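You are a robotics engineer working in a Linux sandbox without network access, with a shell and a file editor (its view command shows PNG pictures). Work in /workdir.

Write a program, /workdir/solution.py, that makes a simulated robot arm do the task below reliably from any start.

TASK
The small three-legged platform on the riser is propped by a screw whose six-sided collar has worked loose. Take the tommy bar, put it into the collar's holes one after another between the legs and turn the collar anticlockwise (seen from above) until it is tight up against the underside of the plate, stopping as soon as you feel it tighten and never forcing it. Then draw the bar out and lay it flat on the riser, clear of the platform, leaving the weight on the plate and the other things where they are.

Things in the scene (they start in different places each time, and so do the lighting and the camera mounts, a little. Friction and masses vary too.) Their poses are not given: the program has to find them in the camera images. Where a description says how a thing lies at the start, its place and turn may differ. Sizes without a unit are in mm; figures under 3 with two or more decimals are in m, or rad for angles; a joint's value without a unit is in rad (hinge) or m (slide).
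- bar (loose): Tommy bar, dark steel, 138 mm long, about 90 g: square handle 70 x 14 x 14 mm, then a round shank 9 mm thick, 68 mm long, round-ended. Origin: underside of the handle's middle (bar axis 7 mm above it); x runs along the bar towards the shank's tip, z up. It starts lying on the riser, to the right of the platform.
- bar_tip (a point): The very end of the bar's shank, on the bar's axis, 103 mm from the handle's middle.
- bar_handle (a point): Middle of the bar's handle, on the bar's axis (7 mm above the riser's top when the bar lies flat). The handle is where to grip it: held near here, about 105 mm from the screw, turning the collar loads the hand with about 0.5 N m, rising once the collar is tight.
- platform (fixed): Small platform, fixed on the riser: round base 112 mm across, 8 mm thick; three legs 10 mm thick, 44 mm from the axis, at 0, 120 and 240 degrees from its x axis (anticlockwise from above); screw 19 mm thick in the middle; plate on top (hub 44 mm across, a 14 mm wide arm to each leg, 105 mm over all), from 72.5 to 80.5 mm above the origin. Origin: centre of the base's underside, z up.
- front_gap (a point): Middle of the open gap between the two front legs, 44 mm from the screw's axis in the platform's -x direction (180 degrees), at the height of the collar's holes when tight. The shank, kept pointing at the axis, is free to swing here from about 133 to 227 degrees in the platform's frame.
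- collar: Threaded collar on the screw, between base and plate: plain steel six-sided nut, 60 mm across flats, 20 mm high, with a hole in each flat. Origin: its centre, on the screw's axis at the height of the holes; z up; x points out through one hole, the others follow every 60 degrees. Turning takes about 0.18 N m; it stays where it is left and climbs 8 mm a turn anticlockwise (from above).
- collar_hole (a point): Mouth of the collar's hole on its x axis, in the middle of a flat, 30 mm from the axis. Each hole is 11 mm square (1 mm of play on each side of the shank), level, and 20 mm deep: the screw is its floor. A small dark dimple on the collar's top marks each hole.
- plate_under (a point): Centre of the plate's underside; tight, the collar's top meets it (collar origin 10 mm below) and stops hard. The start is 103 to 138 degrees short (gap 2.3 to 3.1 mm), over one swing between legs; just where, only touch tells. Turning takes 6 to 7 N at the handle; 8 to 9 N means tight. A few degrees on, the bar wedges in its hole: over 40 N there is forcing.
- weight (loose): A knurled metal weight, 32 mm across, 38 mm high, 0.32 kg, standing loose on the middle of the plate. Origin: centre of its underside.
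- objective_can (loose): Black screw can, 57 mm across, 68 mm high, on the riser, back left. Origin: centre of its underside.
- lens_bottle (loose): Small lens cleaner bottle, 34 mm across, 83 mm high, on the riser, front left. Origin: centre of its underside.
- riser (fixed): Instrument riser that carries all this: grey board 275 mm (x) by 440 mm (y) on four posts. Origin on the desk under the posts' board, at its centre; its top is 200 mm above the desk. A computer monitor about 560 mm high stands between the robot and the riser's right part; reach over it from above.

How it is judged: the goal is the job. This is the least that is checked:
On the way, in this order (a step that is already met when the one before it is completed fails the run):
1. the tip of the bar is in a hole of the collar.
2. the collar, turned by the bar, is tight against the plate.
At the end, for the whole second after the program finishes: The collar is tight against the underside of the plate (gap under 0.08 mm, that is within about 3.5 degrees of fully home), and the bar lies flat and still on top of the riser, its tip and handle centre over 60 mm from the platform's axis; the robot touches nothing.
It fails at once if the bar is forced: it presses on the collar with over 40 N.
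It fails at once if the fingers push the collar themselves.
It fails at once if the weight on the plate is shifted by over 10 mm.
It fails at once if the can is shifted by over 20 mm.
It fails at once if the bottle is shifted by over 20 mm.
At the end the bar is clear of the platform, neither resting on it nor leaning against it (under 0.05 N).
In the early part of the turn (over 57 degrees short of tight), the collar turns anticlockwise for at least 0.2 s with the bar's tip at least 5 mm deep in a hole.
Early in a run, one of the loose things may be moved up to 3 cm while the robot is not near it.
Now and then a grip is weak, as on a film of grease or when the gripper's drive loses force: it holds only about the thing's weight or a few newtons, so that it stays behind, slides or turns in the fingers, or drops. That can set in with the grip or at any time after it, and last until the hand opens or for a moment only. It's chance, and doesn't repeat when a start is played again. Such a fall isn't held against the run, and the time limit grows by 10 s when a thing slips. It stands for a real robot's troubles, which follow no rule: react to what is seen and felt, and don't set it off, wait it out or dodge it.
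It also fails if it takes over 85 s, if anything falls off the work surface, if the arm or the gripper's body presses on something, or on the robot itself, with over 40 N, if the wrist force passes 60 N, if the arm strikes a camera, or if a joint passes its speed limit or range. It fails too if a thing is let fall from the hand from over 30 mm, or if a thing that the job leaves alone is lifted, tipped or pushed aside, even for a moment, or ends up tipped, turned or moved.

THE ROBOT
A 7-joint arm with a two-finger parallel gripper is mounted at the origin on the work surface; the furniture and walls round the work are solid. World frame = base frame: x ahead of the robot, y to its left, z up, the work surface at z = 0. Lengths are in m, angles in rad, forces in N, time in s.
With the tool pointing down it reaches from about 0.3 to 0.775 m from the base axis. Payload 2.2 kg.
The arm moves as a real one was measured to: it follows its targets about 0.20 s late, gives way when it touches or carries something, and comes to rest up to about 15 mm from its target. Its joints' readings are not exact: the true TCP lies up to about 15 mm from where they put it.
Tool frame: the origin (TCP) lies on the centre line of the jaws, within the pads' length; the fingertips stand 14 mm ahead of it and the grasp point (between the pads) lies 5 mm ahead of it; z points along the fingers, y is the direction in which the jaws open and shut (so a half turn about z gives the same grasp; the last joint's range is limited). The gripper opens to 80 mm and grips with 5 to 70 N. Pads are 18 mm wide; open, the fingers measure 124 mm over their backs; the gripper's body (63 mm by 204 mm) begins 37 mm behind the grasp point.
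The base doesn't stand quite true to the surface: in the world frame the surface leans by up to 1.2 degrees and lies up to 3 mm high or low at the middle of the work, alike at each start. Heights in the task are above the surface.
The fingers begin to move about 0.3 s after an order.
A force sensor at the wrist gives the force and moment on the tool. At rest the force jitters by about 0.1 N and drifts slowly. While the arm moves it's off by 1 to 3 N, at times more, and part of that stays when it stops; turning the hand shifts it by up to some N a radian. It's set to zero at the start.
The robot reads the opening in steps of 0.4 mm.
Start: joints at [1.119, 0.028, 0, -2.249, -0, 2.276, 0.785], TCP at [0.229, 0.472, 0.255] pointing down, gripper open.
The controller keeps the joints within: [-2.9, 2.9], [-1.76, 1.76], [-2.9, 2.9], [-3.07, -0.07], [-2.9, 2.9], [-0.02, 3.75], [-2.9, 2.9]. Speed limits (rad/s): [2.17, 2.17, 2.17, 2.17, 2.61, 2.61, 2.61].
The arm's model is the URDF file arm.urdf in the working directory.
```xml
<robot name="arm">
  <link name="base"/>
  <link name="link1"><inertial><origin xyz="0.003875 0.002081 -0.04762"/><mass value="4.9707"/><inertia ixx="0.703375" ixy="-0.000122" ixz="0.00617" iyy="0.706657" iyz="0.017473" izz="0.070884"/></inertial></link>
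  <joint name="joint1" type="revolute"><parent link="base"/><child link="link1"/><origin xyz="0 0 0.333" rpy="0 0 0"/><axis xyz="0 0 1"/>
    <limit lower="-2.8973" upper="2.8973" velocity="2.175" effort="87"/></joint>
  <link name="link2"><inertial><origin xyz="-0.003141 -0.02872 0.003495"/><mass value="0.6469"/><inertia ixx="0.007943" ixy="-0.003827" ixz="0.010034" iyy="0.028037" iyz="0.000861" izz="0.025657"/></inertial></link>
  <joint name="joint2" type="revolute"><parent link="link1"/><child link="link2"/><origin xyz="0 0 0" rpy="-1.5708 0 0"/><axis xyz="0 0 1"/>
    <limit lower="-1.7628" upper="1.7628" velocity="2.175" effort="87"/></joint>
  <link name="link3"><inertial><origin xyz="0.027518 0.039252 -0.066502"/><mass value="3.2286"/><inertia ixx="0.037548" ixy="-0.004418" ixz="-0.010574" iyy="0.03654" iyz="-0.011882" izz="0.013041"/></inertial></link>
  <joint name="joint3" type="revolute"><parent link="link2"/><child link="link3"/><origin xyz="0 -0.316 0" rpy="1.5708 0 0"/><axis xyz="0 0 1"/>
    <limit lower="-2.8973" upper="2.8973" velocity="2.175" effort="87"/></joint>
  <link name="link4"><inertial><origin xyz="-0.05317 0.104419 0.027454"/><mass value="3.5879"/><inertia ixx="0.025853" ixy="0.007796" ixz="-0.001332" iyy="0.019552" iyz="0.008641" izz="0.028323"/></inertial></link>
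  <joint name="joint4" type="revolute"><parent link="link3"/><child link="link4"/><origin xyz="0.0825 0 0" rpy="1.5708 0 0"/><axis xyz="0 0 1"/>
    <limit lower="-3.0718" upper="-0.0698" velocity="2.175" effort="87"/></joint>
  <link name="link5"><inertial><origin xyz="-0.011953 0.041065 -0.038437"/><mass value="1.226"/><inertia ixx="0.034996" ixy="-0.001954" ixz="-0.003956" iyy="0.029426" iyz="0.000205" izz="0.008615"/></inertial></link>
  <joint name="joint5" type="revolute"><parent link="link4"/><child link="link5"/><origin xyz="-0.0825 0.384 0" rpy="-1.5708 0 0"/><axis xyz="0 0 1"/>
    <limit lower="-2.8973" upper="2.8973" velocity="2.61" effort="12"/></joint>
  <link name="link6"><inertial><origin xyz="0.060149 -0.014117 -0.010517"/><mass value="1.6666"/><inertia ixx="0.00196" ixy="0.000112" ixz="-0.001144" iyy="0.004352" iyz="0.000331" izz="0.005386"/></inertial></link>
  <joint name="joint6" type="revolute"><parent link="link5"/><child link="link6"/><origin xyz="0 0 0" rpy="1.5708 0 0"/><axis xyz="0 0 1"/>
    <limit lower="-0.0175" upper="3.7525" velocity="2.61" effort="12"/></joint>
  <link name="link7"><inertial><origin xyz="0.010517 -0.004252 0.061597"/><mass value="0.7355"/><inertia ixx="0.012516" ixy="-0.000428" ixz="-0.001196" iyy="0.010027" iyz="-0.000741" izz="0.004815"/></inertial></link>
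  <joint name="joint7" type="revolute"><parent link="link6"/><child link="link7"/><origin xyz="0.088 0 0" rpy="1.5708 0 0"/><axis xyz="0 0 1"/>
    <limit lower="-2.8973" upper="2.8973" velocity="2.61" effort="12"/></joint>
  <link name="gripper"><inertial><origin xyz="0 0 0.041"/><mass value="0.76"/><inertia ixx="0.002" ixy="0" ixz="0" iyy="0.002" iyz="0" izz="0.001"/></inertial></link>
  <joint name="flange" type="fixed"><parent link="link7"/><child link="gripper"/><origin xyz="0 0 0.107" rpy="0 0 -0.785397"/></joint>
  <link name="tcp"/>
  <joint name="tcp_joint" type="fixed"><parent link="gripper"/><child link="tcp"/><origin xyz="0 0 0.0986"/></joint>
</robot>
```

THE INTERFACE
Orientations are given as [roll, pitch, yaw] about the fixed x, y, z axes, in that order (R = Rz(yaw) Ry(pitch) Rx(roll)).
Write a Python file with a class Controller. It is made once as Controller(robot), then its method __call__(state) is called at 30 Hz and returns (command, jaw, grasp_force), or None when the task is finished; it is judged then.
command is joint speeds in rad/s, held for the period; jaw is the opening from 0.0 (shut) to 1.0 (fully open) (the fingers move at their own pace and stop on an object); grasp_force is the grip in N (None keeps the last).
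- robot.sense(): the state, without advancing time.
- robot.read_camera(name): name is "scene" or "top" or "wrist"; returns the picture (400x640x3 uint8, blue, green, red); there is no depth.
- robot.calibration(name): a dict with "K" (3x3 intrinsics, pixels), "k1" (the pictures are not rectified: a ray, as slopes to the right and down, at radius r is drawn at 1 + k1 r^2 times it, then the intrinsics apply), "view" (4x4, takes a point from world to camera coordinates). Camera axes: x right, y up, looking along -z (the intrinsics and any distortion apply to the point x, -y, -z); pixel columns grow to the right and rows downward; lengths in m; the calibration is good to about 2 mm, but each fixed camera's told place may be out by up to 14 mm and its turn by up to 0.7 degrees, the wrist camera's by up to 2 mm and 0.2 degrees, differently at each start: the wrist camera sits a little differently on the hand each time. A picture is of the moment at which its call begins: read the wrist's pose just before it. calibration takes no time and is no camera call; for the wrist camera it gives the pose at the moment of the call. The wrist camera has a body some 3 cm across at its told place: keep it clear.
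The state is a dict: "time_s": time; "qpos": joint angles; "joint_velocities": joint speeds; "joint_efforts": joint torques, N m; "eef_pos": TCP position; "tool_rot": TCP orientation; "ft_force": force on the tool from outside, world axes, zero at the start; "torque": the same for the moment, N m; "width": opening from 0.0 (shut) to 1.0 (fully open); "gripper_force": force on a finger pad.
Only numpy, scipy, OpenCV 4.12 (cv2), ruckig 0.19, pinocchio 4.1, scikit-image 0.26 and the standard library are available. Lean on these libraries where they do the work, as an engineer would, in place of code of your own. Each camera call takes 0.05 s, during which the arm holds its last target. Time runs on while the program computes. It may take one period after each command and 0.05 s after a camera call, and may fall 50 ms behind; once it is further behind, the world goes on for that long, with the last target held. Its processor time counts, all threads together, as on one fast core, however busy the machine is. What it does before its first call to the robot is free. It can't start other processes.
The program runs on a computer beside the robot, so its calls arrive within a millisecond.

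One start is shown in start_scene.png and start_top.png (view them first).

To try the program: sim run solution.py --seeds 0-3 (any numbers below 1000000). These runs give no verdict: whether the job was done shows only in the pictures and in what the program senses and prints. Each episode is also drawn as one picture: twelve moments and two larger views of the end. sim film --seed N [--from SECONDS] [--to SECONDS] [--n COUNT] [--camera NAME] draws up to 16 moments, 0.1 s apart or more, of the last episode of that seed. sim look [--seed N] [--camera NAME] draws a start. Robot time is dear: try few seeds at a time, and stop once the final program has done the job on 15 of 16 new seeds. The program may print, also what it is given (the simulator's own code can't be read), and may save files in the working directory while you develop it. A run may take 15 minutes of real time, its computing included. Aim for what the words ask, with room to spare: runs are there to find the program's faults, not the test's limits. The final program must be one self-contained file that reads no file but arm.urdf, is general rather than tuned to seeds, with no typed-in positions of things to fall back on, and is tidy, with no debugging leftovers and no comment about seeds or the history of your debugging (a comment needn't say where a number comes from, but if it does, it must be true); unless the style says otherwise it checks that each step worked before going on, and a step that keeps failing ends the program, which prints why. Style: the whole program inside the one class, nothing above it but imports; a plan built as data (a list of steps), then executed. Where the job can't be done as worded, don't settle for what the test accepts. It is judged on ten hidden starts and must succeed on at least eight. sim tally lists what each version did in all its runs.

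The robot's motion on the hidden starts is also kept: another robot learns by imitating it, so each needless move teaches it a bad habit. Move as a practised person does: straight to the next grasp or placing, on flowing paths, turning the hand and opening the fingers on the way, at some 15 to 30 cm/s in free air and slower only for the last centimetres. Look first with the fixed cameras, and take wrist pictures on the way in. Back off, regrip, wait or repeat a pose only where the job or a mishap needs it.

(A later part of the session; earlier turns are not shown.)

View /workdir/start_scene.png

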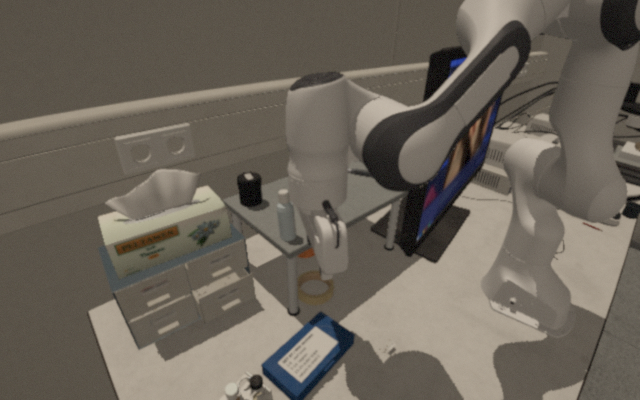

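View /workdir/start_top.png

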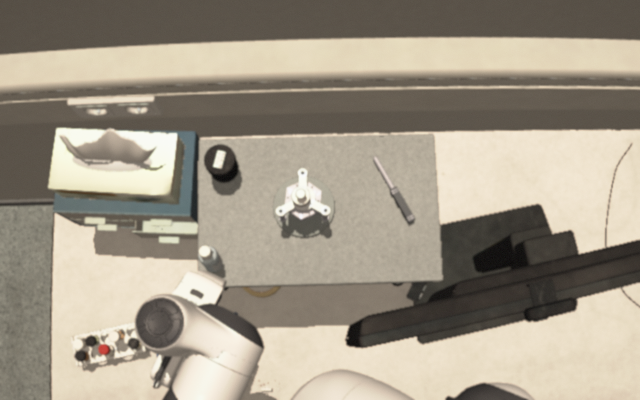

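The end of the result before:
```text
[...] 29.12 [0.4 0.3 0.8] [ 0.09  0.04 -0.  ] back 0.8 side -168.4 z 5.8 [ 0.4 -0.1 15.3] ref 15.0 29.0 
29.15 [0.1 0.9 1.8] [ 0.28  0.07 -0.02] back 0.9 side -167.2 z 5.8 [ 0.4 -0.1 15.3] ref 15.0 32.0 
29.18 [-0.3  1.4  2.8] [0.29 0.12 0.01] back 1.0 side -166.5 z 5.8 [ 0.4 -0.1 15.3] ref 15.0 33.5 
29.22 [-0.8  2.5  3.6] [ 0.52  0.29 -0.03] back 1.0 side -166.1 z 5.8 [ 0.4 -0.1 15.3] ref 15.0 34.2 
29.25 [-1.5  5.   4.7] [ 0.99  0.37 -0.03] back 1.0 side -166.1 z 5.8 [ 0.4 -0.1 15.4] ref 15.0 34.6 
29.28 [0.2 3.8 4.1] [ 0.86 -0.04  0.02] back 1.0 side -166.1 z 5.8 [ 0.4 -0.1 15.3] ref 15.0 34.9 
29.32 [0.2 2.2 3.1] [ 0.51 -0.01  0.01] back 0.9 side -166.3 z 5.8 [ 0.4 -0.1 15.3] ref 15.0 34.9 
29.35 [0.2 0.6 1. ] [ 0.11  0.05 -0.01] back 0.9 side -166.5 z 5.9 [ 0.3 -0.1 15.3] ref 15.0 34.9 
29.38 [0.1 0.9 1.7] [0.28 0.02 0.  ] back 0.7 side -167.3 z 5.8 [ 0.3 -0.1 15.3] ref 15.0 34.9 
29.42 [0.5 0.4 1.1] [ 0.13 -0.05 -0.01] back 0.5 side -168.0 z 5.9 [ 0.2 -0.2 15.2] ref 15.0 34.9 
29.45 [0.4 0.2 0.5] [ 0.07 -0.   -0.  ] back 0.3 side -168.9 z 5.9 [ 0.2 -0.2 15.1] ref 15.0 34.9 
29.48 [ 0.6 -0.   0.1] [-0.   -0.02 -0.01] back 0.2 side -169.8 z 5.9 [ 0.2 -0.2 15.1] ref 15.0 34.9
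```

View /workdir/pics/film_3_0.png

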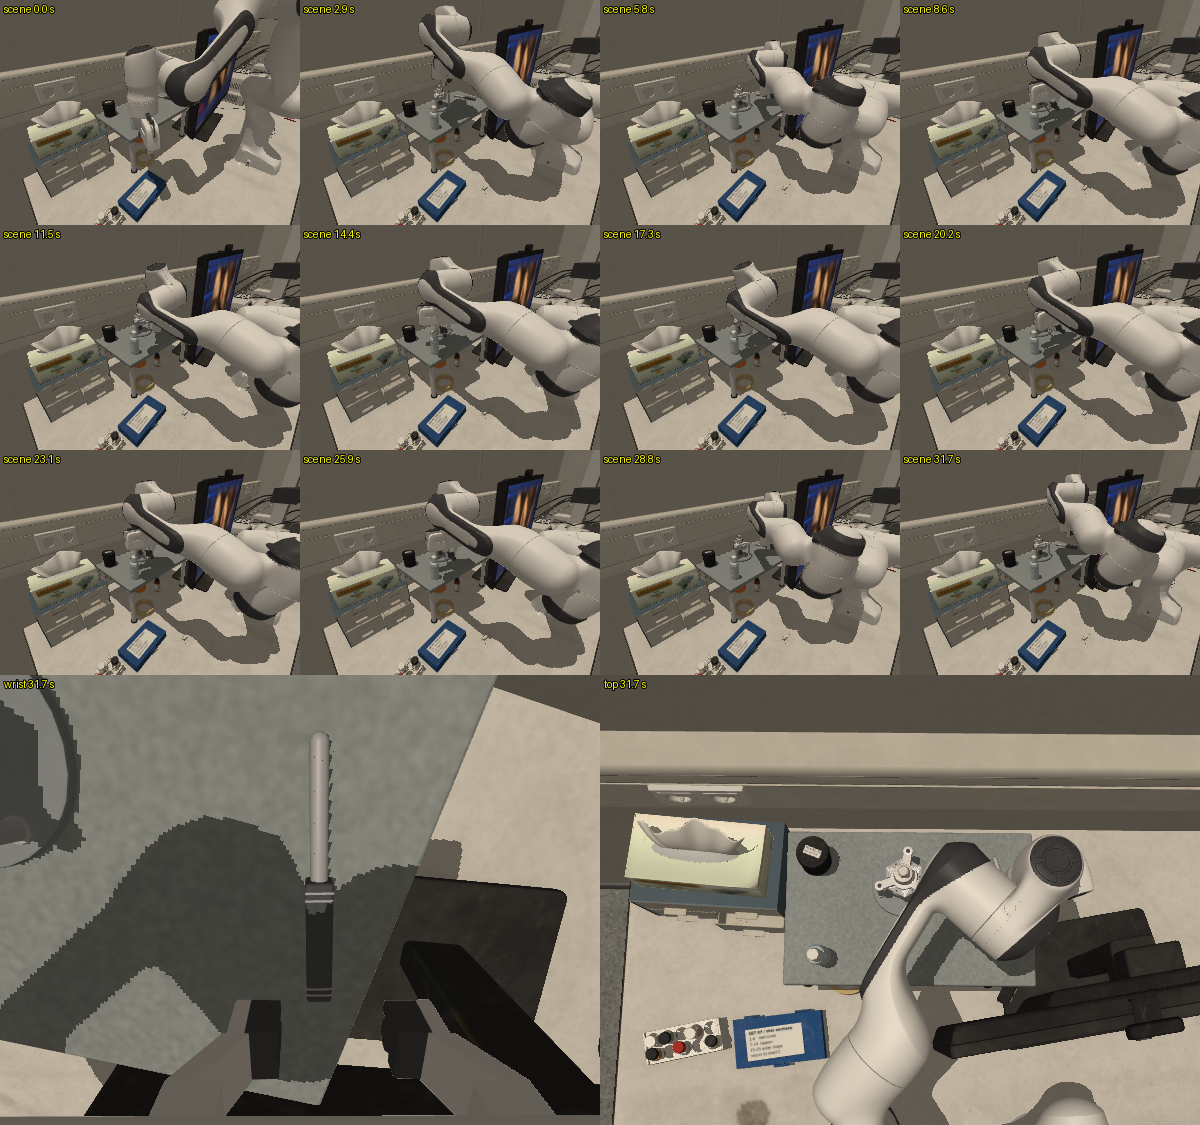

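```bash
cd /workdir; cat > dev/a11.py <<'E'
from dev.show import *
from solution import Controller
def mk(n):
    log,pics,wm=load(n);c=Controller(None);c.wrist_mount=pin.SE3(wm);c.cal=log[-1]['cal']
    W=[p for p in pics if p['name']=='wrist']
    for p in W: p['v']=c.View(cv2.cvtColor(p['im'],6).astype(np.float32),p['c']['K'],p['c']['k1'],c._wrist_from_work(p['st']['qpos'],c.cal))
    return c,W,log
if __name__=='__main__':
  c,W,log=mk(0);ims=[]
  for i in (2,4,5,12,6,7,8,9,11):
    p=W[i];v=p['v']
    if i in (2,4,5,12): cen=c.axis+W[6]['bar'][0]+[0,0,.007];h=W[6]['bar'][1]
    else:
        v=v._replace(from_work=v.from_work*c._hand(p['st']['qpos'],c.cal)*c._held(p['goal']['hold']));cen=np.array([-.103,0,.007]);h=0
    g=c._plan_view(v,cen+.035*c._ahead(h),(.085,.016),.0002,h)[0];im=np.dstack([np.uint8(np.clip((g-3.4)*120,0,255))]*3)
    for x in range(0,851,50): im[:6,x]=(0,0,255)
    im[80,::10]=(0,255,0);im[:20,250]=(0,255,0)
    pr=g[62:98].mean(0);d=pr-(np.roll(pr,8)+np.roll(pr,-8))/2
    print(i,[round((k-250)*.2,1) for k in range(10,500) if d[k]>.08 and d[k]==d[k-6:k+7].max()])
    ims.append(im)
  cv2.imwrite('dev/w.png',cv2.resize(np.vstack(ims),None,fx=1.3,fy=1.3))
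E
python -m dev.a11
```

View /workdir/dev/w.png

```text
2 []
4 [-41.2, -27.2, -22.2, -18.2, 34.2, 38.2, 45.4]
5 [-27.8, -22.8, -18.6, 33.8, 37.8, 44.6]
12 [-26.8, -21.8, -18.0, 28.4, 34.4, 38.6, 45.2]
6 [-18.6, 32.0, 36.2, 44.0, 47.0]
7 [-18.6, 32.0, 36.2, 44.0]
8 [-18.2, 32.0, 36.2, 44.0]
9 [-18.2, 32.0, 36.2, 40.4, 44.0]
11 [-18.2, 32.2, 36.4, 44.0]
```

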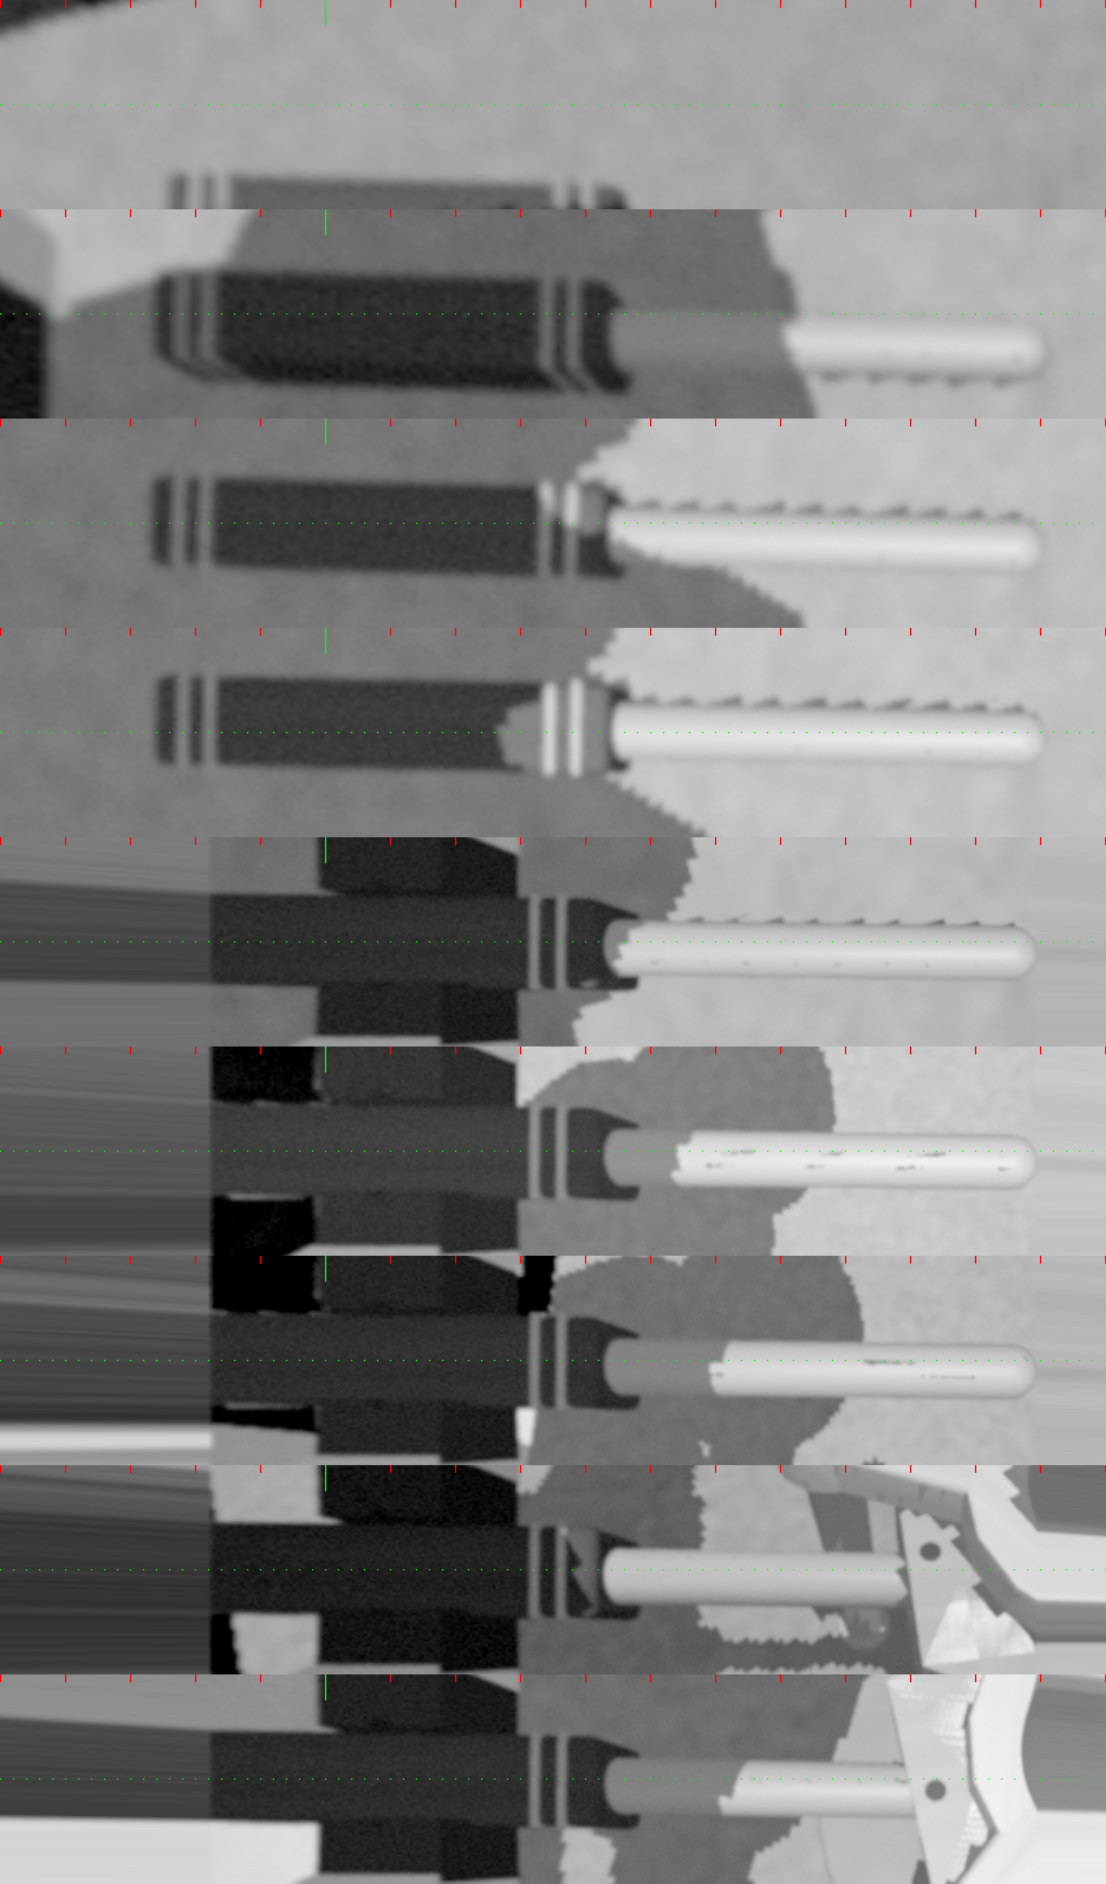

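```bash
cd /workdir; python - <<'E'
s=open('solution.py').read()
def rep(a,b,n=1):
    global s
    assert s.count(a)>=1,a
    s=s.replace(a,b)
def between(a,b,new):
    global s
    i=s.index(a);j=s.index(b,i) if b else len(s);s=s[:i]+new+s[j:]
rep('''        """A step did not have the result it should."""
''','''        """A step did not have the result it should."""

    class Slip(Mishap):
        """The grip has weakened, or the bar has moved in the fingers or left them."""
''')
rep("HANDLE_TO_TIP, HANDLE_HALF, BAR_HALF, SHANK_RADIUS = 0.103, 0.035, 0.007, 0.0045","HANDLE_TO_TIP, HANDLE_TO_STRIPES, BAR_HALF = 0.103, 0.028, 0.007")
rep("GRIP_DEPTH = 0.0095","GRIP_DEPTH = 0.0108");rep("0.039, 0.015","0.040, 0.015")
rep("    def _find_monitor(",'''    def _find_stripes(self, view, tip_from_work, end, along, across):
        """The middle of the two light stripes round the handle's front (end 1) or rear (-1), on its top face.

        The search reaches along and across from where a bar with its tip at that frame would have them.
        """
        step = 0.00025
        expected = np.array([end * self.HANDLE_TO_STRIPES - self.HANDLE_TO_TIP, 0, self.BAR_HALF])
        image, seen, to_bar = self._plan_view(view._replace(from_work=view.from_work * tip_from_work), expected,
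                                              (along + 0.005, across + 0.009), step)
        image = cv2.blur(image, (3, 3))
        ridge = image - np.maximum(np.roll(image, 8, 1), np.roll(image, -8, 1))
        pair = np.clip(np.minimum(np.roll(ridge, 8, 1), np.roll(ridge, -8, 1)), 0, None) * (seen > 0)
        score = cv2.blur(np.minimum(pair, 0.15), (3, 55), borderType=cv2.BORDER_CONSTANT)[:, 20:-20]
        row, col = np.unravel_index(score.argmax(), score.shape)
        self.dbg_stripe = score.max()
        if score[row, col] < 0.05:
            return None
        rows, cols = np.arange(max(row - 36, 0), min(row + 37, len(pair))), col + np.arange(15, 26)
        found = pair[np.ix_(rows, cols)]
        width = np.clip(found.max(axis=1) / np.median(found.max(axis=1)) - 0.35, 0, 0.2)
        return to_bar(np.average(cols, weights=found.sum(axis=0)), np.average(rows, weights=width)) - expected

    def _find_monitor(''')
between('''    def _halt(self):''','''    @staticmethod
    def _held''','''    def _brake(self):
        """Ends the strokes under way with a short, smooth stop."""
        here, soon = self._course(), self._course(0.01)
        changes = {name: (soon[name] - here[name]) / 0.01 * 0.4 / 1.875 for name in here}
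        self.goal = {name: here[name] + changes[name] / 2 for name in here}
        self.strokes = [(name, change, self.now - 0.2, 0.4) for name, change in changes.items()]

''')
rep('''    def _course(self):
        """The coordinates at this moment."""''','''    def _course(self, later=0.0):
        """The coordinates at this moment, or that much later."""''')
rep("u = max(self.now - start, 0) / duration","u = min(max(self.now + later - start, 0) / duration, 1)")
rep('''        yield command, self.opening / 0.08, self.GRIP_FORCE
        self.load += 0.35 * (np.r_[self.state["ft_force"], self.state["torque"]] - self.load)
''','''        yield command, self.opening / 0.08, self.grip_force
        self.load += 0.35 * (np.r_[self.state["ft_force"], self.state["torque"]] - self.load)
        if self.grip_width is None or self.state["gripper_force"] > 0.5 * self.GRIP_FORCE:
            self.firm_at = self.now
        if self.grip_width is not None and abs(self.width - self.grip_width) > 0.0014:
            raise self.Slip("the fingers have lost their hold on the handle")
        if self.now > self.firm_at + 0.25:
            raise self.Slip("the grip has gone weak")
''')
rep('''    def _move(self, duration''','''    @property
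    def width(self):
        return 0.08 * self.state["width"]

    def _move(self, duration''')
rep("grasp, opening, room = best[1]\n        if room < -0.002:","grasp, opening, room = best[1]\n        if room < 0 or self._monitor_room(self._pose(grasp)) < -0.015:")
rep('''        return dict(aim=self.axis + [0, 0, height], heading=heading, back=back, lean=self.lean, pitch=0.0)
''','''        return dict(aim=self.axis + [0, 0, height], heading=heading, back=back, lean=self.lean, pitch=0.0)

    def _latest(self):
        """The coordinates that follow from the calibration: the arm's errors and the bar's place in the hand."""
        held = pin.exp6(self.cal[self.MOUNT]) * self.wrist_mount * self.tip_in_camera
        return dict(arm=self.cal[:9], hold=np.r_[held.translation, -np.arcsin(held.rotation[2, 0]), 0])
''')
rep('''        self.sightings, self.dimples, self.turned, self.tight, self.running = 0, [], 0.0, False, []
''','''        self.sightings, self.dimples, self.turned, self.tight, self.efforts = 0, [], 0.0, False, []
        self.grip_width, self.grip_force, self.home, self.hole, self.misses = None, self.GRIP_FORCE, None, None, 0
''')
between("    def _see_bar(self",None,'''    def _tip_frame(self, middle, heading):
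        return pin.SE3(pin.rpy.rpyToMatrix(0, 0, heading), middle + self.HANDLE_TO_TIP * self._ahead(heading))

    def _see_bar(self, view):
        """Finds the lying bar near its last place; the stripes on its handle then give its pose and height."""
        found = self._find_bar(view, self.axis + self.bar[0], 0.045, self.bar[1] + np.radians(np.arange(-28, 29, 4)))
        if found is None:
            return False
        middle, heading = found[0], self.bar[1] + self._wrap(found[1] - self.bar[1], np.pi)
        camera = view.from_work.inverse().translation
        for reach in (0.014, 0.004):
            frame = self._tip_frame(middle, heading)
            shifts = [self._find_stripes(view, frame, end, reach, 0.6 * reach) for end in (1, -1)]
            if any(shift is None for shift in shifts):
                return False
            front, rear = (middle + frame.rotation @ (shift + [end * self.HANDLE_TO_STRIPES, 0, self.BAR_HALF])
                           for shift, end in zip(shifts, (1, -1)))
            scale = 2 * self.HANDLE_TO_STRIPES / np.linalg.norm(front - rear)
            middle = camera + scale * ((front + rear) / 2 - camera) - [0, 0, self.BAR_HALF]
            heading += self._wrap(np.angle((front - rear) @ [1, 1j, 0]) - heading)
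        if abs(middle[2] - self.axis[2] - self.BAR_HALF) > 0.012:
            return False
        self.bar = middle - self.axis, heading
        return True

    def _pick_up(self):
        yield from self._until(self.arrival - 0.7)
        self._see_bar((yield from self._look()))
        grasp, self.opening = self._choose_grasp()
        rest = 0.6 + np.linalg.norm((grasp["aim"] - self.goal["aim"])[:2]) / 0.1
        self._move(rest, **{**grasp, "aim": np.r_[grasp["aim"][:2], self.goal["aim"][2]]}, arm=self.cal[:9])
        end = self._move(1.5, max(rest - 0.8, 0), aim=grasp["aim"])
        yield from self._until(end - 0.85)
        if not self._see_bar((yield from self._look())):
            raise self.Mishap("the bar is not where it was seen")
        grasp, self.opening = self._choose_grasp()
        self._move(0.6, **grasp)
        yield from self._until(end - 0.25)
        self.opening = 0.0
        if self.home is None:
            self.home = dict(self.goal)
            yield from self._until(end + 0.1)
            self._see_loose_things(self._picture("top", self._told_pose("top")))
            yield from self._tick()
            self._choose_swing()
        yield from self._close()
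        self._move(1.0, aim=self._raised(self.goal["aim"]))

    def _close(self):
        """Grips the handle and measures where it has come to lie in the hand."""
        self.opening, self.grip_force, ordered = 0.0, self.GRIP_FORCE, self.now
        while self.state["gripper_force"] < 0.8 * self.GRIP_FORCE or self.width > 0.017:
            if self.now > ordered + 1.3:
                raise self.Slip("the fingers do not grip the handle firmly")
            yield from self._tick()
        view = yield from self._look()
        meant, tip = self._pose(self.goal) * self._held(self.goal["hold"]), self._tip()
        along = np.r_[tip.rotation[:2, 0], 0] / np.linalg.norm(tip.rotation[:2, 0])
        frame = pin.SE3(pin.exp3([0, 0, np.cross(meant.rotation[:, 0], along)[2]]) @ meant.rotation, meant.translation)
        shift = self._find_stripes(view, frame, 1, 0.02, 0.004)
        if shift is None or self.width < 0.011:
            raise self.Slip("the handle is not between the fingers")
        self.tip_in_camera = view.from_work * frame * pin.SE3(np.eye(3), shift)
        self.grip_width = self.width

    def _shift_in_hand(self, view):
        """How far the bar seems to have slid forwards since it was gripped, or None if it is not to be seen."""
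        shift = self._find_stripes(view._replace(from_work=pin.SE3.Identity()), self.tip_in_camera, 1, 0.03, 0.002)
        self.dbg_shift = shift
        return None if shift is None else shift[0]

    def _check_hold(self):
        """Looks at the platform and at the bar in the hand; a doubtful picture is taken again."""
        for _ in range(2):
            shift = self._shift_in_hand((yield from self._watch_platform()))
            if shift is not None and abs(shift) < 0.0006:
                return
        raise self.Slip("the bar has moved in the fingers")

    def _next_hole(self):
        """The heading of the hole that leaves the longest swing."""
        holes = self._holes()
        if holes is None:
            raise self.Mishap("the collar's dimples are not to be seen")
        first = self.first_heading - np.radians(1)
        return first + (holes - first) % self.HOLE_STEP

    def _carry(self):
        heading = self._next_hole()
        end = self._transfer(0.45, **self._at_hole(heading, 0.02, self.CARRY_HEIGHT), **self._latest())
        for time in (self.now + 0.4, end - 0.55):
            yield from self._until(time)
            yield from self._check_hold()
        heading += self._wrap(self._holes() - heading, self.HOLE_STEP)
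        self._move(0.6, **self._at_hole(heading, self.TIP_OUT, self.CARRY_HEIGHT), **self._latest())
        end = self._move(1.25, **self._at_hole(heading, self.TIP_OUT))
        yield from self._until(end - 0.75)
        yield from self._check_hold()
        heading += self._wrap(self._holes() - heading, self.HOLE_STEP)
        self._move(0.55, **self._at_hole(heading, self.TIP_OUT), **self._latest())
        yield from self._until(end - 0.15)

    def _felt(self, turn):
        """The force and the moment on the bar since the last zeroing, in the axes of turn."""
        return (self.load - self.zero).reshape(2, 3) @ turn

    def _depth(self):
        """How far the tip is past the hole's mouth."""
        tip = self._tip()
        return self.MOUTH_RADIUS - (self.axis - tip.translation)[:2] @ tip.rotation[:2, 0]

    def _insert(self):
        """Slides the tip in, yielding to the hole's edges."""
        self.hole = self.goal["heading"]
        turn = pin.rpy.rpyToMatrix(0, 0, self.hole)
        end = self._move(1.1, back=self.TIP_IN)
        yield from self._until(self.now + 0.3)
        self.zero, self.touching = self.load.copy(), True
        while self.now < end or (self._depth() < 0.012 and self.now < end + 0.5):
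            yield from self._tick()
            force = self._felt(turn)[0]
            give = (force - np.clip(force, -1.2, 1.2)) * [0, 1, 1]
            self.goal["aim"] = self.goal["aim"] + turn @ give * 0.003 * self.DT
            if force[0] < -10:
                break
        self.dimples = []
        yield from self._check_hold()
        if self._depth() < 0.011:
            self.dimples = self.dimples or [self.hole]
            raise self.Mishap("the bar has not gone into the hole")
        self._note_collar(self.hole)
        self.misses = 0

    def _note_collar(self, expected):
        """Takes the heading of the hole in use from the dimples just seen, or else as expected."""
        off = self._wrap(self._holes() - expected, self.HOLE_STEP) if self.dimples else np.inf
        self.dbg_note = np.degrees([expected, off])
        self.hole = expected + (off if abs(off) < np.radians(8) else 0.0)
        self.dimples = [self.hole]

    def _mouth(self):
        """The point of the bar that is in the hole's mouth, and the heading from there to the axis."""
        tip = self._tip()
        mouth = tip.translation - tip.rotation[:, 0] * self._depth()
        return mouth, np.angle((self.axis - mouth) @ [1, 1j, 0])

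    def _turn(self):
        """Pushes the collar round with a metered force until the swing ends or the collar stops.

        The bar is to bear on the hole's mouth only. A moment about the mouth means that the tip bears too,
        which multiplies the forces in the hole, so the hand is turned until that moment is gone.
        """
        start, turned, began = self.hole, self.turned, self.now
        height = self.goal["aim"][2] - self.axis[2] - self._hole_height()
        aside = (self.goal["aim"] - self.axis) * [1, 1, 0]
        pace = deque([self.goal["heading"]] * 5, 5)
        track = deque(maxlen=8)
        force = rate = lag = ease = 0.0
        stopped = False
        while True:
            mouth, bearing = self._mouth()
            self.hole = max(bearing - np.radians(3.5), self.hole)
            self.turned = turned + self.hole - start
            self.dimples = [self.hole]
            track.append(bearing)
            moving = (track[-1] - track[0]) / (len(track) * self.DT)
            hand = self._hand(self.state["qpos"], self.cal)
            felt, moment = self._felt(hand.rotation * [1, -1, -1])
            wedge = felt[1] * hand.actInv(mouth)[0] - moment[2]
            level = self._felt(pin.rpy.rpyToMatrix(0, 0, bearing))[0]
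            effort = level[1]
            if moving > 0.2 and self.now > began + 1:
                self.efforts.append(effort)
            limit = max(np.median(self.efforts[-30:] or [0]) + 2.5, 8.5 if wedge > -0.05 else 12)
            if self.turned < self.LEAST_TURN - np.radians(10):
                limit = 13
            self.dbg_turn = (self.now, bearing, self.goal["heading"], force, effort, wedge, moving, ease)
            stopped = (effort > limit and moving < 0.1) or force > 15 or (wedge > 0.25 and moving < 0.1)
            if stopped or bearing > self.last_heading - 0.005:
                break

            wanted = np.radians(32 if self.turned < self.LEAST_TURN - 0.25 else 22)
            rate = min(rate + 1.2 * self.DT, wanted, 0.12 + 3 * (self.last_heading - bearing))
            leash = bearing + rate * self.LAG + 0.04 - pace[-1]
            pace.append(pace[-1] + np.clip(0.3 * leash, 0, rate * self.DT))
            force += self.DT * (14 if self.now < began + 0.3 else 65 * (pace[0] - bearing))
            lag += 0.3 * (pace[0] - bearing - lag)
            ease = np.clip(ease + 1.2 * self.DT * (wedge - np.clip(wedge, -0.04, 0.04)), -0.05, 0.1)
            height += 0.002 * self.DT * (level[2] - np.clip(level[2], -2, 2))
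            aside *= 0.93
            heading = pace[-1] - lag - ease
            aim = aside + self.MOUTH_RADIUS * (self._ahead(heading) - self._ahead(pace[-1]))
            self.goal.update(heading=heading, aim=self.axis + aim + [0, 0, self._hole_height() + height])
            yield from self._tick(push=(force * self._ahead(bearing - np.pi / 2), mouth))

        self.dbg_turn = None
        self.tight = stopped and self.turned > self.LEAST_TURN - np.radians(10)
        self._move(0.3, heading=self.hole + 0.02, aim=np.r_[self.axis[:2], self.goal["aim"][2]])
        for share in np.linspace(0.85, 0, 7):
            yield from self._tick(push=(share * force * self._ahead(bearing - np.pi / 2), mouth))
        self.dimples = []
        try:
            yield from self._check_hold()
        except self.Slip:
            self.tight = False
            raise
        finally:
            self._note_collar(self.hole)
            self.turned = turned + self.hole - start
        if stopped and not self.tight:
            raise self.Mishap("the collar sticks before it can be tight")

    def _withdraw(self):
        self._move(0.3, heading=self.hole)
        end = self._move(0.8, back=self.TIP_OUT)
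        yield from self._until(end - 0.2)
        yield from self._check_hold()
        self.touching, self.hole = False, None

    def _change_hole(self):
        if self.turned > self.MOST_TURN + np.radians(25):
            raise self.Mishap("the collar turns on and on without tightening")
        end = self._move(1.45, **self._at_hole(self._next_hole(), self.TIP_OUT), **self._latest())
        yield from self._until(end - 0.15)

    def _lay_down(self):
        """Puts the bar back where it lay at first, lets go and rises."""
        high = self._raised(self.goal["aim"])
        self._move(0.8, aim=high)
        end = self._transfer(0.45, **{**self.home, "aim": self._raised(self.home["aim"])})
        end = self._move(1.45, end - 0.6 - self.now, aim=self.home["aim"])
        yield from self._until(end - 0.45)
        self.zero, self.touching = self.load.copy(), True
        while self.now < end - 0.15 or self._tip().translation[2] > self.home["aim"][2] + 0.012:
            if self._felt(np.eye(3))[0, 2] > 2.5:
                self.grip_width, self.grip_force = None, 5.0
            if self.now > end + 0.5:
                break
            yield from self._tick()
        self.grip_width, self.opening, self.touching = None, 0.04, False
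        yield from self._until(self.now + 0.5)
        middle = self.home["aim"] - (self.HANDLE_TO_TIP - self.home["hold"][0]) * self._ahead(self.home["heading"])
        self.bar = middle - self.axis, self.home["heading"]
        self.arrival = self._move(0.9, aim=self._raised(self.home["aim"], 0.09)) + 0.7
        yield from self._until(self.arrival - 0.7)

    def _bar_room(self):
        """The gap between the lying bar and the rim of the platform's base."""
        middle, heading = self.bar
        points = middle + np.outer(np.linspace(-0.035, self.HANDLE_TO_TIP, 15), self._ahead(heading))
        return np.linalg.norm(points[:, :2], axis=1).min() - 0.056 - self.BAR_HALF

    def _check_end(self):
        if not self._see_bar((yield from self._look())) or self._bar_room() < 0.005:
            raise self.Mishap("the bar does not lie flat and clear of the platform")
        print(f"Done: the collar is tight after {np.degrees(self.turned):.0f} degrees and the bar is laid down.")

    # ------------------------------------------------------------------ steps after a mishap

    def _back_off(self):
        """Comes out of the hole, or away from the collar's flat to try a little higher, lower or aside."""
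        end = self._move(0.7, back=self.TIP_OUT)
        yield from self._until(end)
        self.touching, self.hole = False, None
        heading = self._next_hole()
        up, left = ((0.0035, 0), (-0.0035, 0), (0, 0.0035), (0, -0.0035))[self.misses % 4]
        self.misses += 1
        goal = self._at_hole(heading, self.TIP_OUT, self._hole_height() + up)
        goal["aim"] = goal["aim"] + left * self._ahead(heading + np.pi / 2)
        yield from self._until(self._move(0.5 + abs(heading - self.goal["heading"]), **goal, **self._latest()))

    def _regrip(self):
        """Pushes the bar home, lets it sag until it hangs in the hole by itself, and takes hold afresh."""
        sag, floor = np.radians(7.5), 0.0105
        hanging = {**self._at_hole(self.hole, floor, self._hole_height() + 0.003), "pitch": sag}
        shift = self._shift_in_hand((yield from self._look()))
        if shift is not None and self.width > 0.011:
            if self._depth() + shift < 0.002:
                self.hole = None
                raise self.Slip("the bar is loose in the fingers, outside the hole")
            hold = self.goal["hold"] + [shift, 0, 0, 0, 0]
            self._move(0.7, **self._at_hole(self.hole, floor), hold=hold)
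            yield from self._until(self._move(0.7, 0.5, **hanging) - 0.2)
        self.opening = 0.032
        yield from self._until(self.now + 0.55)
        self.touching = False
        yield from self._until(self._move(0.7, **hanging, hold=self._hold_at(self.GRIP_AHEAD)) + 0.15)
        view = yield from self._look()
        frame = self._pose(self.goal) * self._held(self.goal["hold"])
        shift = self._find_stripes(view, frame, 1, 0.025, 0.006)
        if shift is None:
            self.hole = None
            raise self.Slip("the bar does not hang in the hole")
        self.zero = self.load - [0, 0, 0.9, 0, 0, 0]
        yield from self._close()
        self.touching = True
        yield from self._until(self._move(0.7, **self._at_hole(self.hole, self.TIP_IN), **self._latest()))

    def _search(self):
        """Looks for the bar from above where the hand is, then with the top camera, then from above its first place."""
        self.opening, self.touching, self.hole = 0.05, False, None
        yield from self._until(self._move(0.9, aim=self._raised(self.goal["aim"], self.CARRY_HEIGHT + 0.02), pitch=0.0))
        headings = np.radians(np.arange(0, 180, 6))
        for place in ("here", "top", "home"):
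            if place == "home" and self.home is not None:
                yield from self._until(self._transfer(0.0, **{**self.home, "aim": self._raised(self.home["aim"])}))
            if place == "top":
                view = self._picture("top", self._told_pose("top") * pin.SE3(np.eye(3), self.top_axis - self.axis))
                centre, half = self.axis + [-0.04, -0.05, self.BAR_HALF], 0.2
            else:
                view = yield from self._look()
                centre, half = self._raised(self.state["eef_pos"], self.BAR_HALF), 0.13
            found = self._find_bar(view, centre, half, headings, least=0.55)
            yield from self._tick()
            if found is not None:
                self.bar = found[0] - self.axis, self._wrap(found[1] - 0.5) + 0.5
                return
        raise self.Mishap("the bar is not to be found")

    def _approach(self):
        grasp, self.opening = self._choose_grasp()
        self.arrival = self._transfer(0.0, **{**grasp, "aim": self._raised(grasp["aim"])}, arm=self.cal[:9]) + 0.4
        yield from self._tick()

    # ------------------------------------------------------------------ the plan

    def _plan(self, start):
        """The steps from the named start to the end of the job."""
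        swing = [self._insert, self._turn, self._withdraw]
        more = [self._change_hole, *swing] * 4
        ending = [self._lay_down, self._check_end]
        job = [self._pick_up, self._carry, *swing, *more, *ending]
        return deque({
            "beginning": [self._survey, self._set_out, *job],
            "missed": [self._back_off, *swing, *more, *ending],
            "slipped in the hole": [self._regrip, self._turn, self._withdraw, *more, *ending],
            "slipped in the hand": ending if self.tight else [self._lay_down, *job],
            "lost": [self._search],
            "found": [self._check_end] if self.tight else [self._approach, *job],
            "found at the platform": [self._approach, self._pick_up,
                                      *(ending if self.tight else [self._lay_down, *job])],
        }[start])

    def _next_start(self, step, mishap):
        """Where to take the job up again after step has failed, or None if it cannot be."""
        if step in (self._survey, self._set_out, self._change_hole):
            return None
        self._brake()
        if self.hole is not None and not isinstance(mishap, self.Slip):
            return "missed"
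        self.grip_width = None
        if self.hole is not None:
            return "slipped in the hole"
        if step != self._pick_up and self.opening == 0 and self.width > 0.011:
            return "slipped in the hand"
        return "lost"

    def _execute(self):
        plan, failures = self._plan("beginning"), Counter()
        tightening = (self._carry, self._change_hole, self._insert, self._turn)
        while plan:
            step = plan.popleft()
            self.step = step.__name__
            if step in tightening and self.tight or step == self._withdraw and self.hole is None:
                continue
            try:
                yield from step()
                if step == self._search:
                    plan = self._plan("found" if self._bar_room() > 0.005 else "found at the platform")
            except self.Mishap as mishap:
                failures[step] += 1
                start = self._next_start(step, mishap) if failures[step] < self.MOST_FAILURES else None
                print(f"{step.__name__.strip('_')}: {mishap};", "giving up." if start is None else "recovering.")
                if start is None:
                    return
                plan = self._plan(start)
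''')
rep("import deque, namedtuple","import Counter, deque, namedtuple")
rep("    HALF_SWING = np.radians(42)\n","    HALF_SWING = np.radians(42)\n    MOST_FAILURES = 5\n")
rep("centre, half, headings):","centre, half, headings, least=0.3):");rep("0.002, (0.3, None)","0.002, (least, None)")
rep("        self.script = self._execute()","        self.tight = False\n        self.script = self._execute()");rep("self.turned, self.tight, self.efforts = 0, [], 0.0, False, []","self.turned, self.efforts = 0, [], 0.0, []")
open('solution.py','w').write(s)

s=open('dev/wrap.py').read()
rep("    def __call__","""    def _shift_in_hand(s,v):
        r=Base._shift_in_hand(s,v);s.shifts.append((round(s.now,1),None if r is None else round(float(r)*1e3,2),round(float(s.dbg_stripe),2)));return r
    def _note_collar(s,e):
        Base._note_collar(s,e);s.notes.append(s.dbg_note.round(1).tolist())
    def _see_bar(s,v):
        r=Base._see_bar(s,v);print('   see_bar',r,(s.bar[0]*1e3).round(1),round(np.degrees(s.bar[1]),1),round(s.dbg,2),round(getattr(s,'dbg_stripe',0),2));return r
    def __call__""")
rep("s.cals=[];","s.cals=[];s.shifts=[];s.notes=[];s.steps=[];")
rep("print('%.1f %s turned %.0f'%(st['time_s'],s.step,np.degrees(getattr(s,'turned',0))))","s.steps.append('%.1f%s(%.0f)'%(st['time_s'],s.step,np.degrees(getattr(s,'turned',0))))")
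rep("print('cal',s.cal);","print(*s.steps);print('shifts',s.shifts);print('collar',s.notes);print('hold',s.home and s.home['hold'],hasattr(s,'tip_in_camera') and s._latest()['hold']);print('cal',s.cal);")
open('dev/wrap.py','w').write(s)
s=open('dev/show.py').read()
rep("('cmdF,F,Mz/.07,lead deg',np.c_[T[:,3:5],T[:,5]/.07,np.degrees(T[:,2]-T[:,1])])","('cmdF,F,wedge/.011,lead deg,ease',np.c_[T[:,3:5],T[:,5]/.011,np.degrees(T[:,2]-T[:,1]),np.degrees(T[:,7])])")
open('dev/show.py','w').write(s)
s=open('dev/fake.py').read()
rep("    def _see_bar(s,v): return True","    def _see_bar(s,v): return True\n    def _find_stripes(s,*a): return np.zeros(3)")
rep("if not hasattr(c,'home'): return W","if getattr(c,'grip_width',None) is None: return W")
rep("[.088,.0007,.0095]","[.088,float(sys.argv[1])*1e-3,.0108]");rep("f=1.5e4*","f=(1.5e4)*")
rep("(c.dbg_turn[3:5] if getattr(c,'dbg_turn',0) else (0,0))]","((*c.dbg_turn[3:5],c.dbg_turn[5]/.011) if getattr(c,'dbg_turn',0) else (0,0,0))]")
rep("np.degrees([col[0],","np.degrees([(col[0]+.6)%1.0472-.6,")
open('dev/fake.py','w').write(s)
E
cat > dev/a12.py <<'E'
from dev.a11 import *
c,W,log=mk(0);c.bar=W[6]['bar']
for i in (1,2,3,4,5,12):
    c.bar=W[6]['bar'];print(i,c._see_bar(W[i]['v']),c.bar[0]*1e3,np.degrees(c.bar[1]),c.dbg,c.dbg_stripe)
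for i in (6,7,8,9,10,11):
    p=W[i];print(i,c._find_stripes(p['v'],c._hand(p['st']['qpos'],c.cal)*c._held(p['goal']['hold']),1,.03,.003)*1e3,c.dbg_stripe)
E
python -m dev.a12; python -m dev.fake 1.5; cp dev/t.png dev/t2.png;  python -m dev.fake -1.5; python -c "
import cv2,numpy as np
a,b=cv2.imread('dev/t2.png'),cv2.imread('dev/t.png');cv2.imwrite('dev/t.png',np.vstack([a[180:360],a[-360:],b[180:360],b[-360:]]))"
```

View /workdir/dev/t.png

```text
1 True [ -52.0846 -169.2585    7.6595] 17.141501426854262 0.9691678 0.14466912
2 False [ -56.9995 -191.4342    7.    ] 15.000000000000009 0.6182239 0.005653413
3 True [ -49.2446 -187.4645    7.8849] 17.55210790152951 0.83644813 0.14518976
4 True [ -49.1684 -187.6481    8.1444] 16.251616031385165 0.81061155 0.13549124
5 True [ -49.1707 -188.8988    8.1466] 16.3592848579435 0.7689048 0.14975746
12 True [ -48.1507 -190.1723    8.049 ] 16.45856103098825 0.7243169 0.15
6 [6.1699 0.191  0.    ] 0.15
7 [6.2008 0.3574 0.    ] 0.15
8 [6.191  0.1331 0.    ] 0.15
9 [6.1245 1.0549 0.    ] 0.13912478
10 [6.1229 0.4649 0.    ] 0.15
11 [6.2664 0.2648 0.    ] 0.15
Traceback (most recent call last):
  File "/workdir/dev/fake.py", line 36, in <module>
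    o=c(r.sense())
  File "/workdir/solution.py", line 64, in __call__
    return next(self.script, None)
  File "/workdir/solution.py", line 987, in _execute
    yield from step()
  File "/workdir/solution.py", line 666, in _pick_up
    yield from self._close()
  File "/workdir/solution.py", line 679, in _close
    frame = pin.SE3(pin.exp3([0, 0, np.cross(meant.rotation[:, 0], along)[2]]) @ meant.rotation, meant.translation)
                    ~~~~~~~~^^^^^^^^^^^^^^^^^^^^^^^^^^^^^^^^^^^^^^^^^^^^^^^^^^
Boost.Python.ArgumentError: Python argument types in
    None.exp3(list)
did not match C++ signature:
    exp3(Eigen::Matrix<double, 3, 1, 0, 3, 1> w)
Traceback (most recent call last):
  File "/workdir/dev/fake.py", line 36, in <module>
    o=c(r.sense())
  File "/workdir/solution.py", line 64, in __call__
    return next(self.script, None)
  File "/workdir/solution.py", line 987, in _execute
    yield from step()
  File "/workdir/solution.py", line 666, in _pick_up
    yield from self._close()
  File "/workdir/solution.py", line 679, in _close
    frame = pin.SE3(pin.exp3([0, 0, np.cross(meant.rotation[:, 0], along)[2]]) @ meant.rotation, meant.translation)
                    ~~~~~~~~^^^^^^^^^^^^^^^^^^^^^^^^^^^^^^^^^^^^^^^^^^^^^^^^^^
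Boost.Python.ArgumentError: Python argument types in
    None.exp3(list)
did not match C++ signature:
    exp3(Eigen::Matrix<double, 3, 1, 0, 3, 1> w)
```

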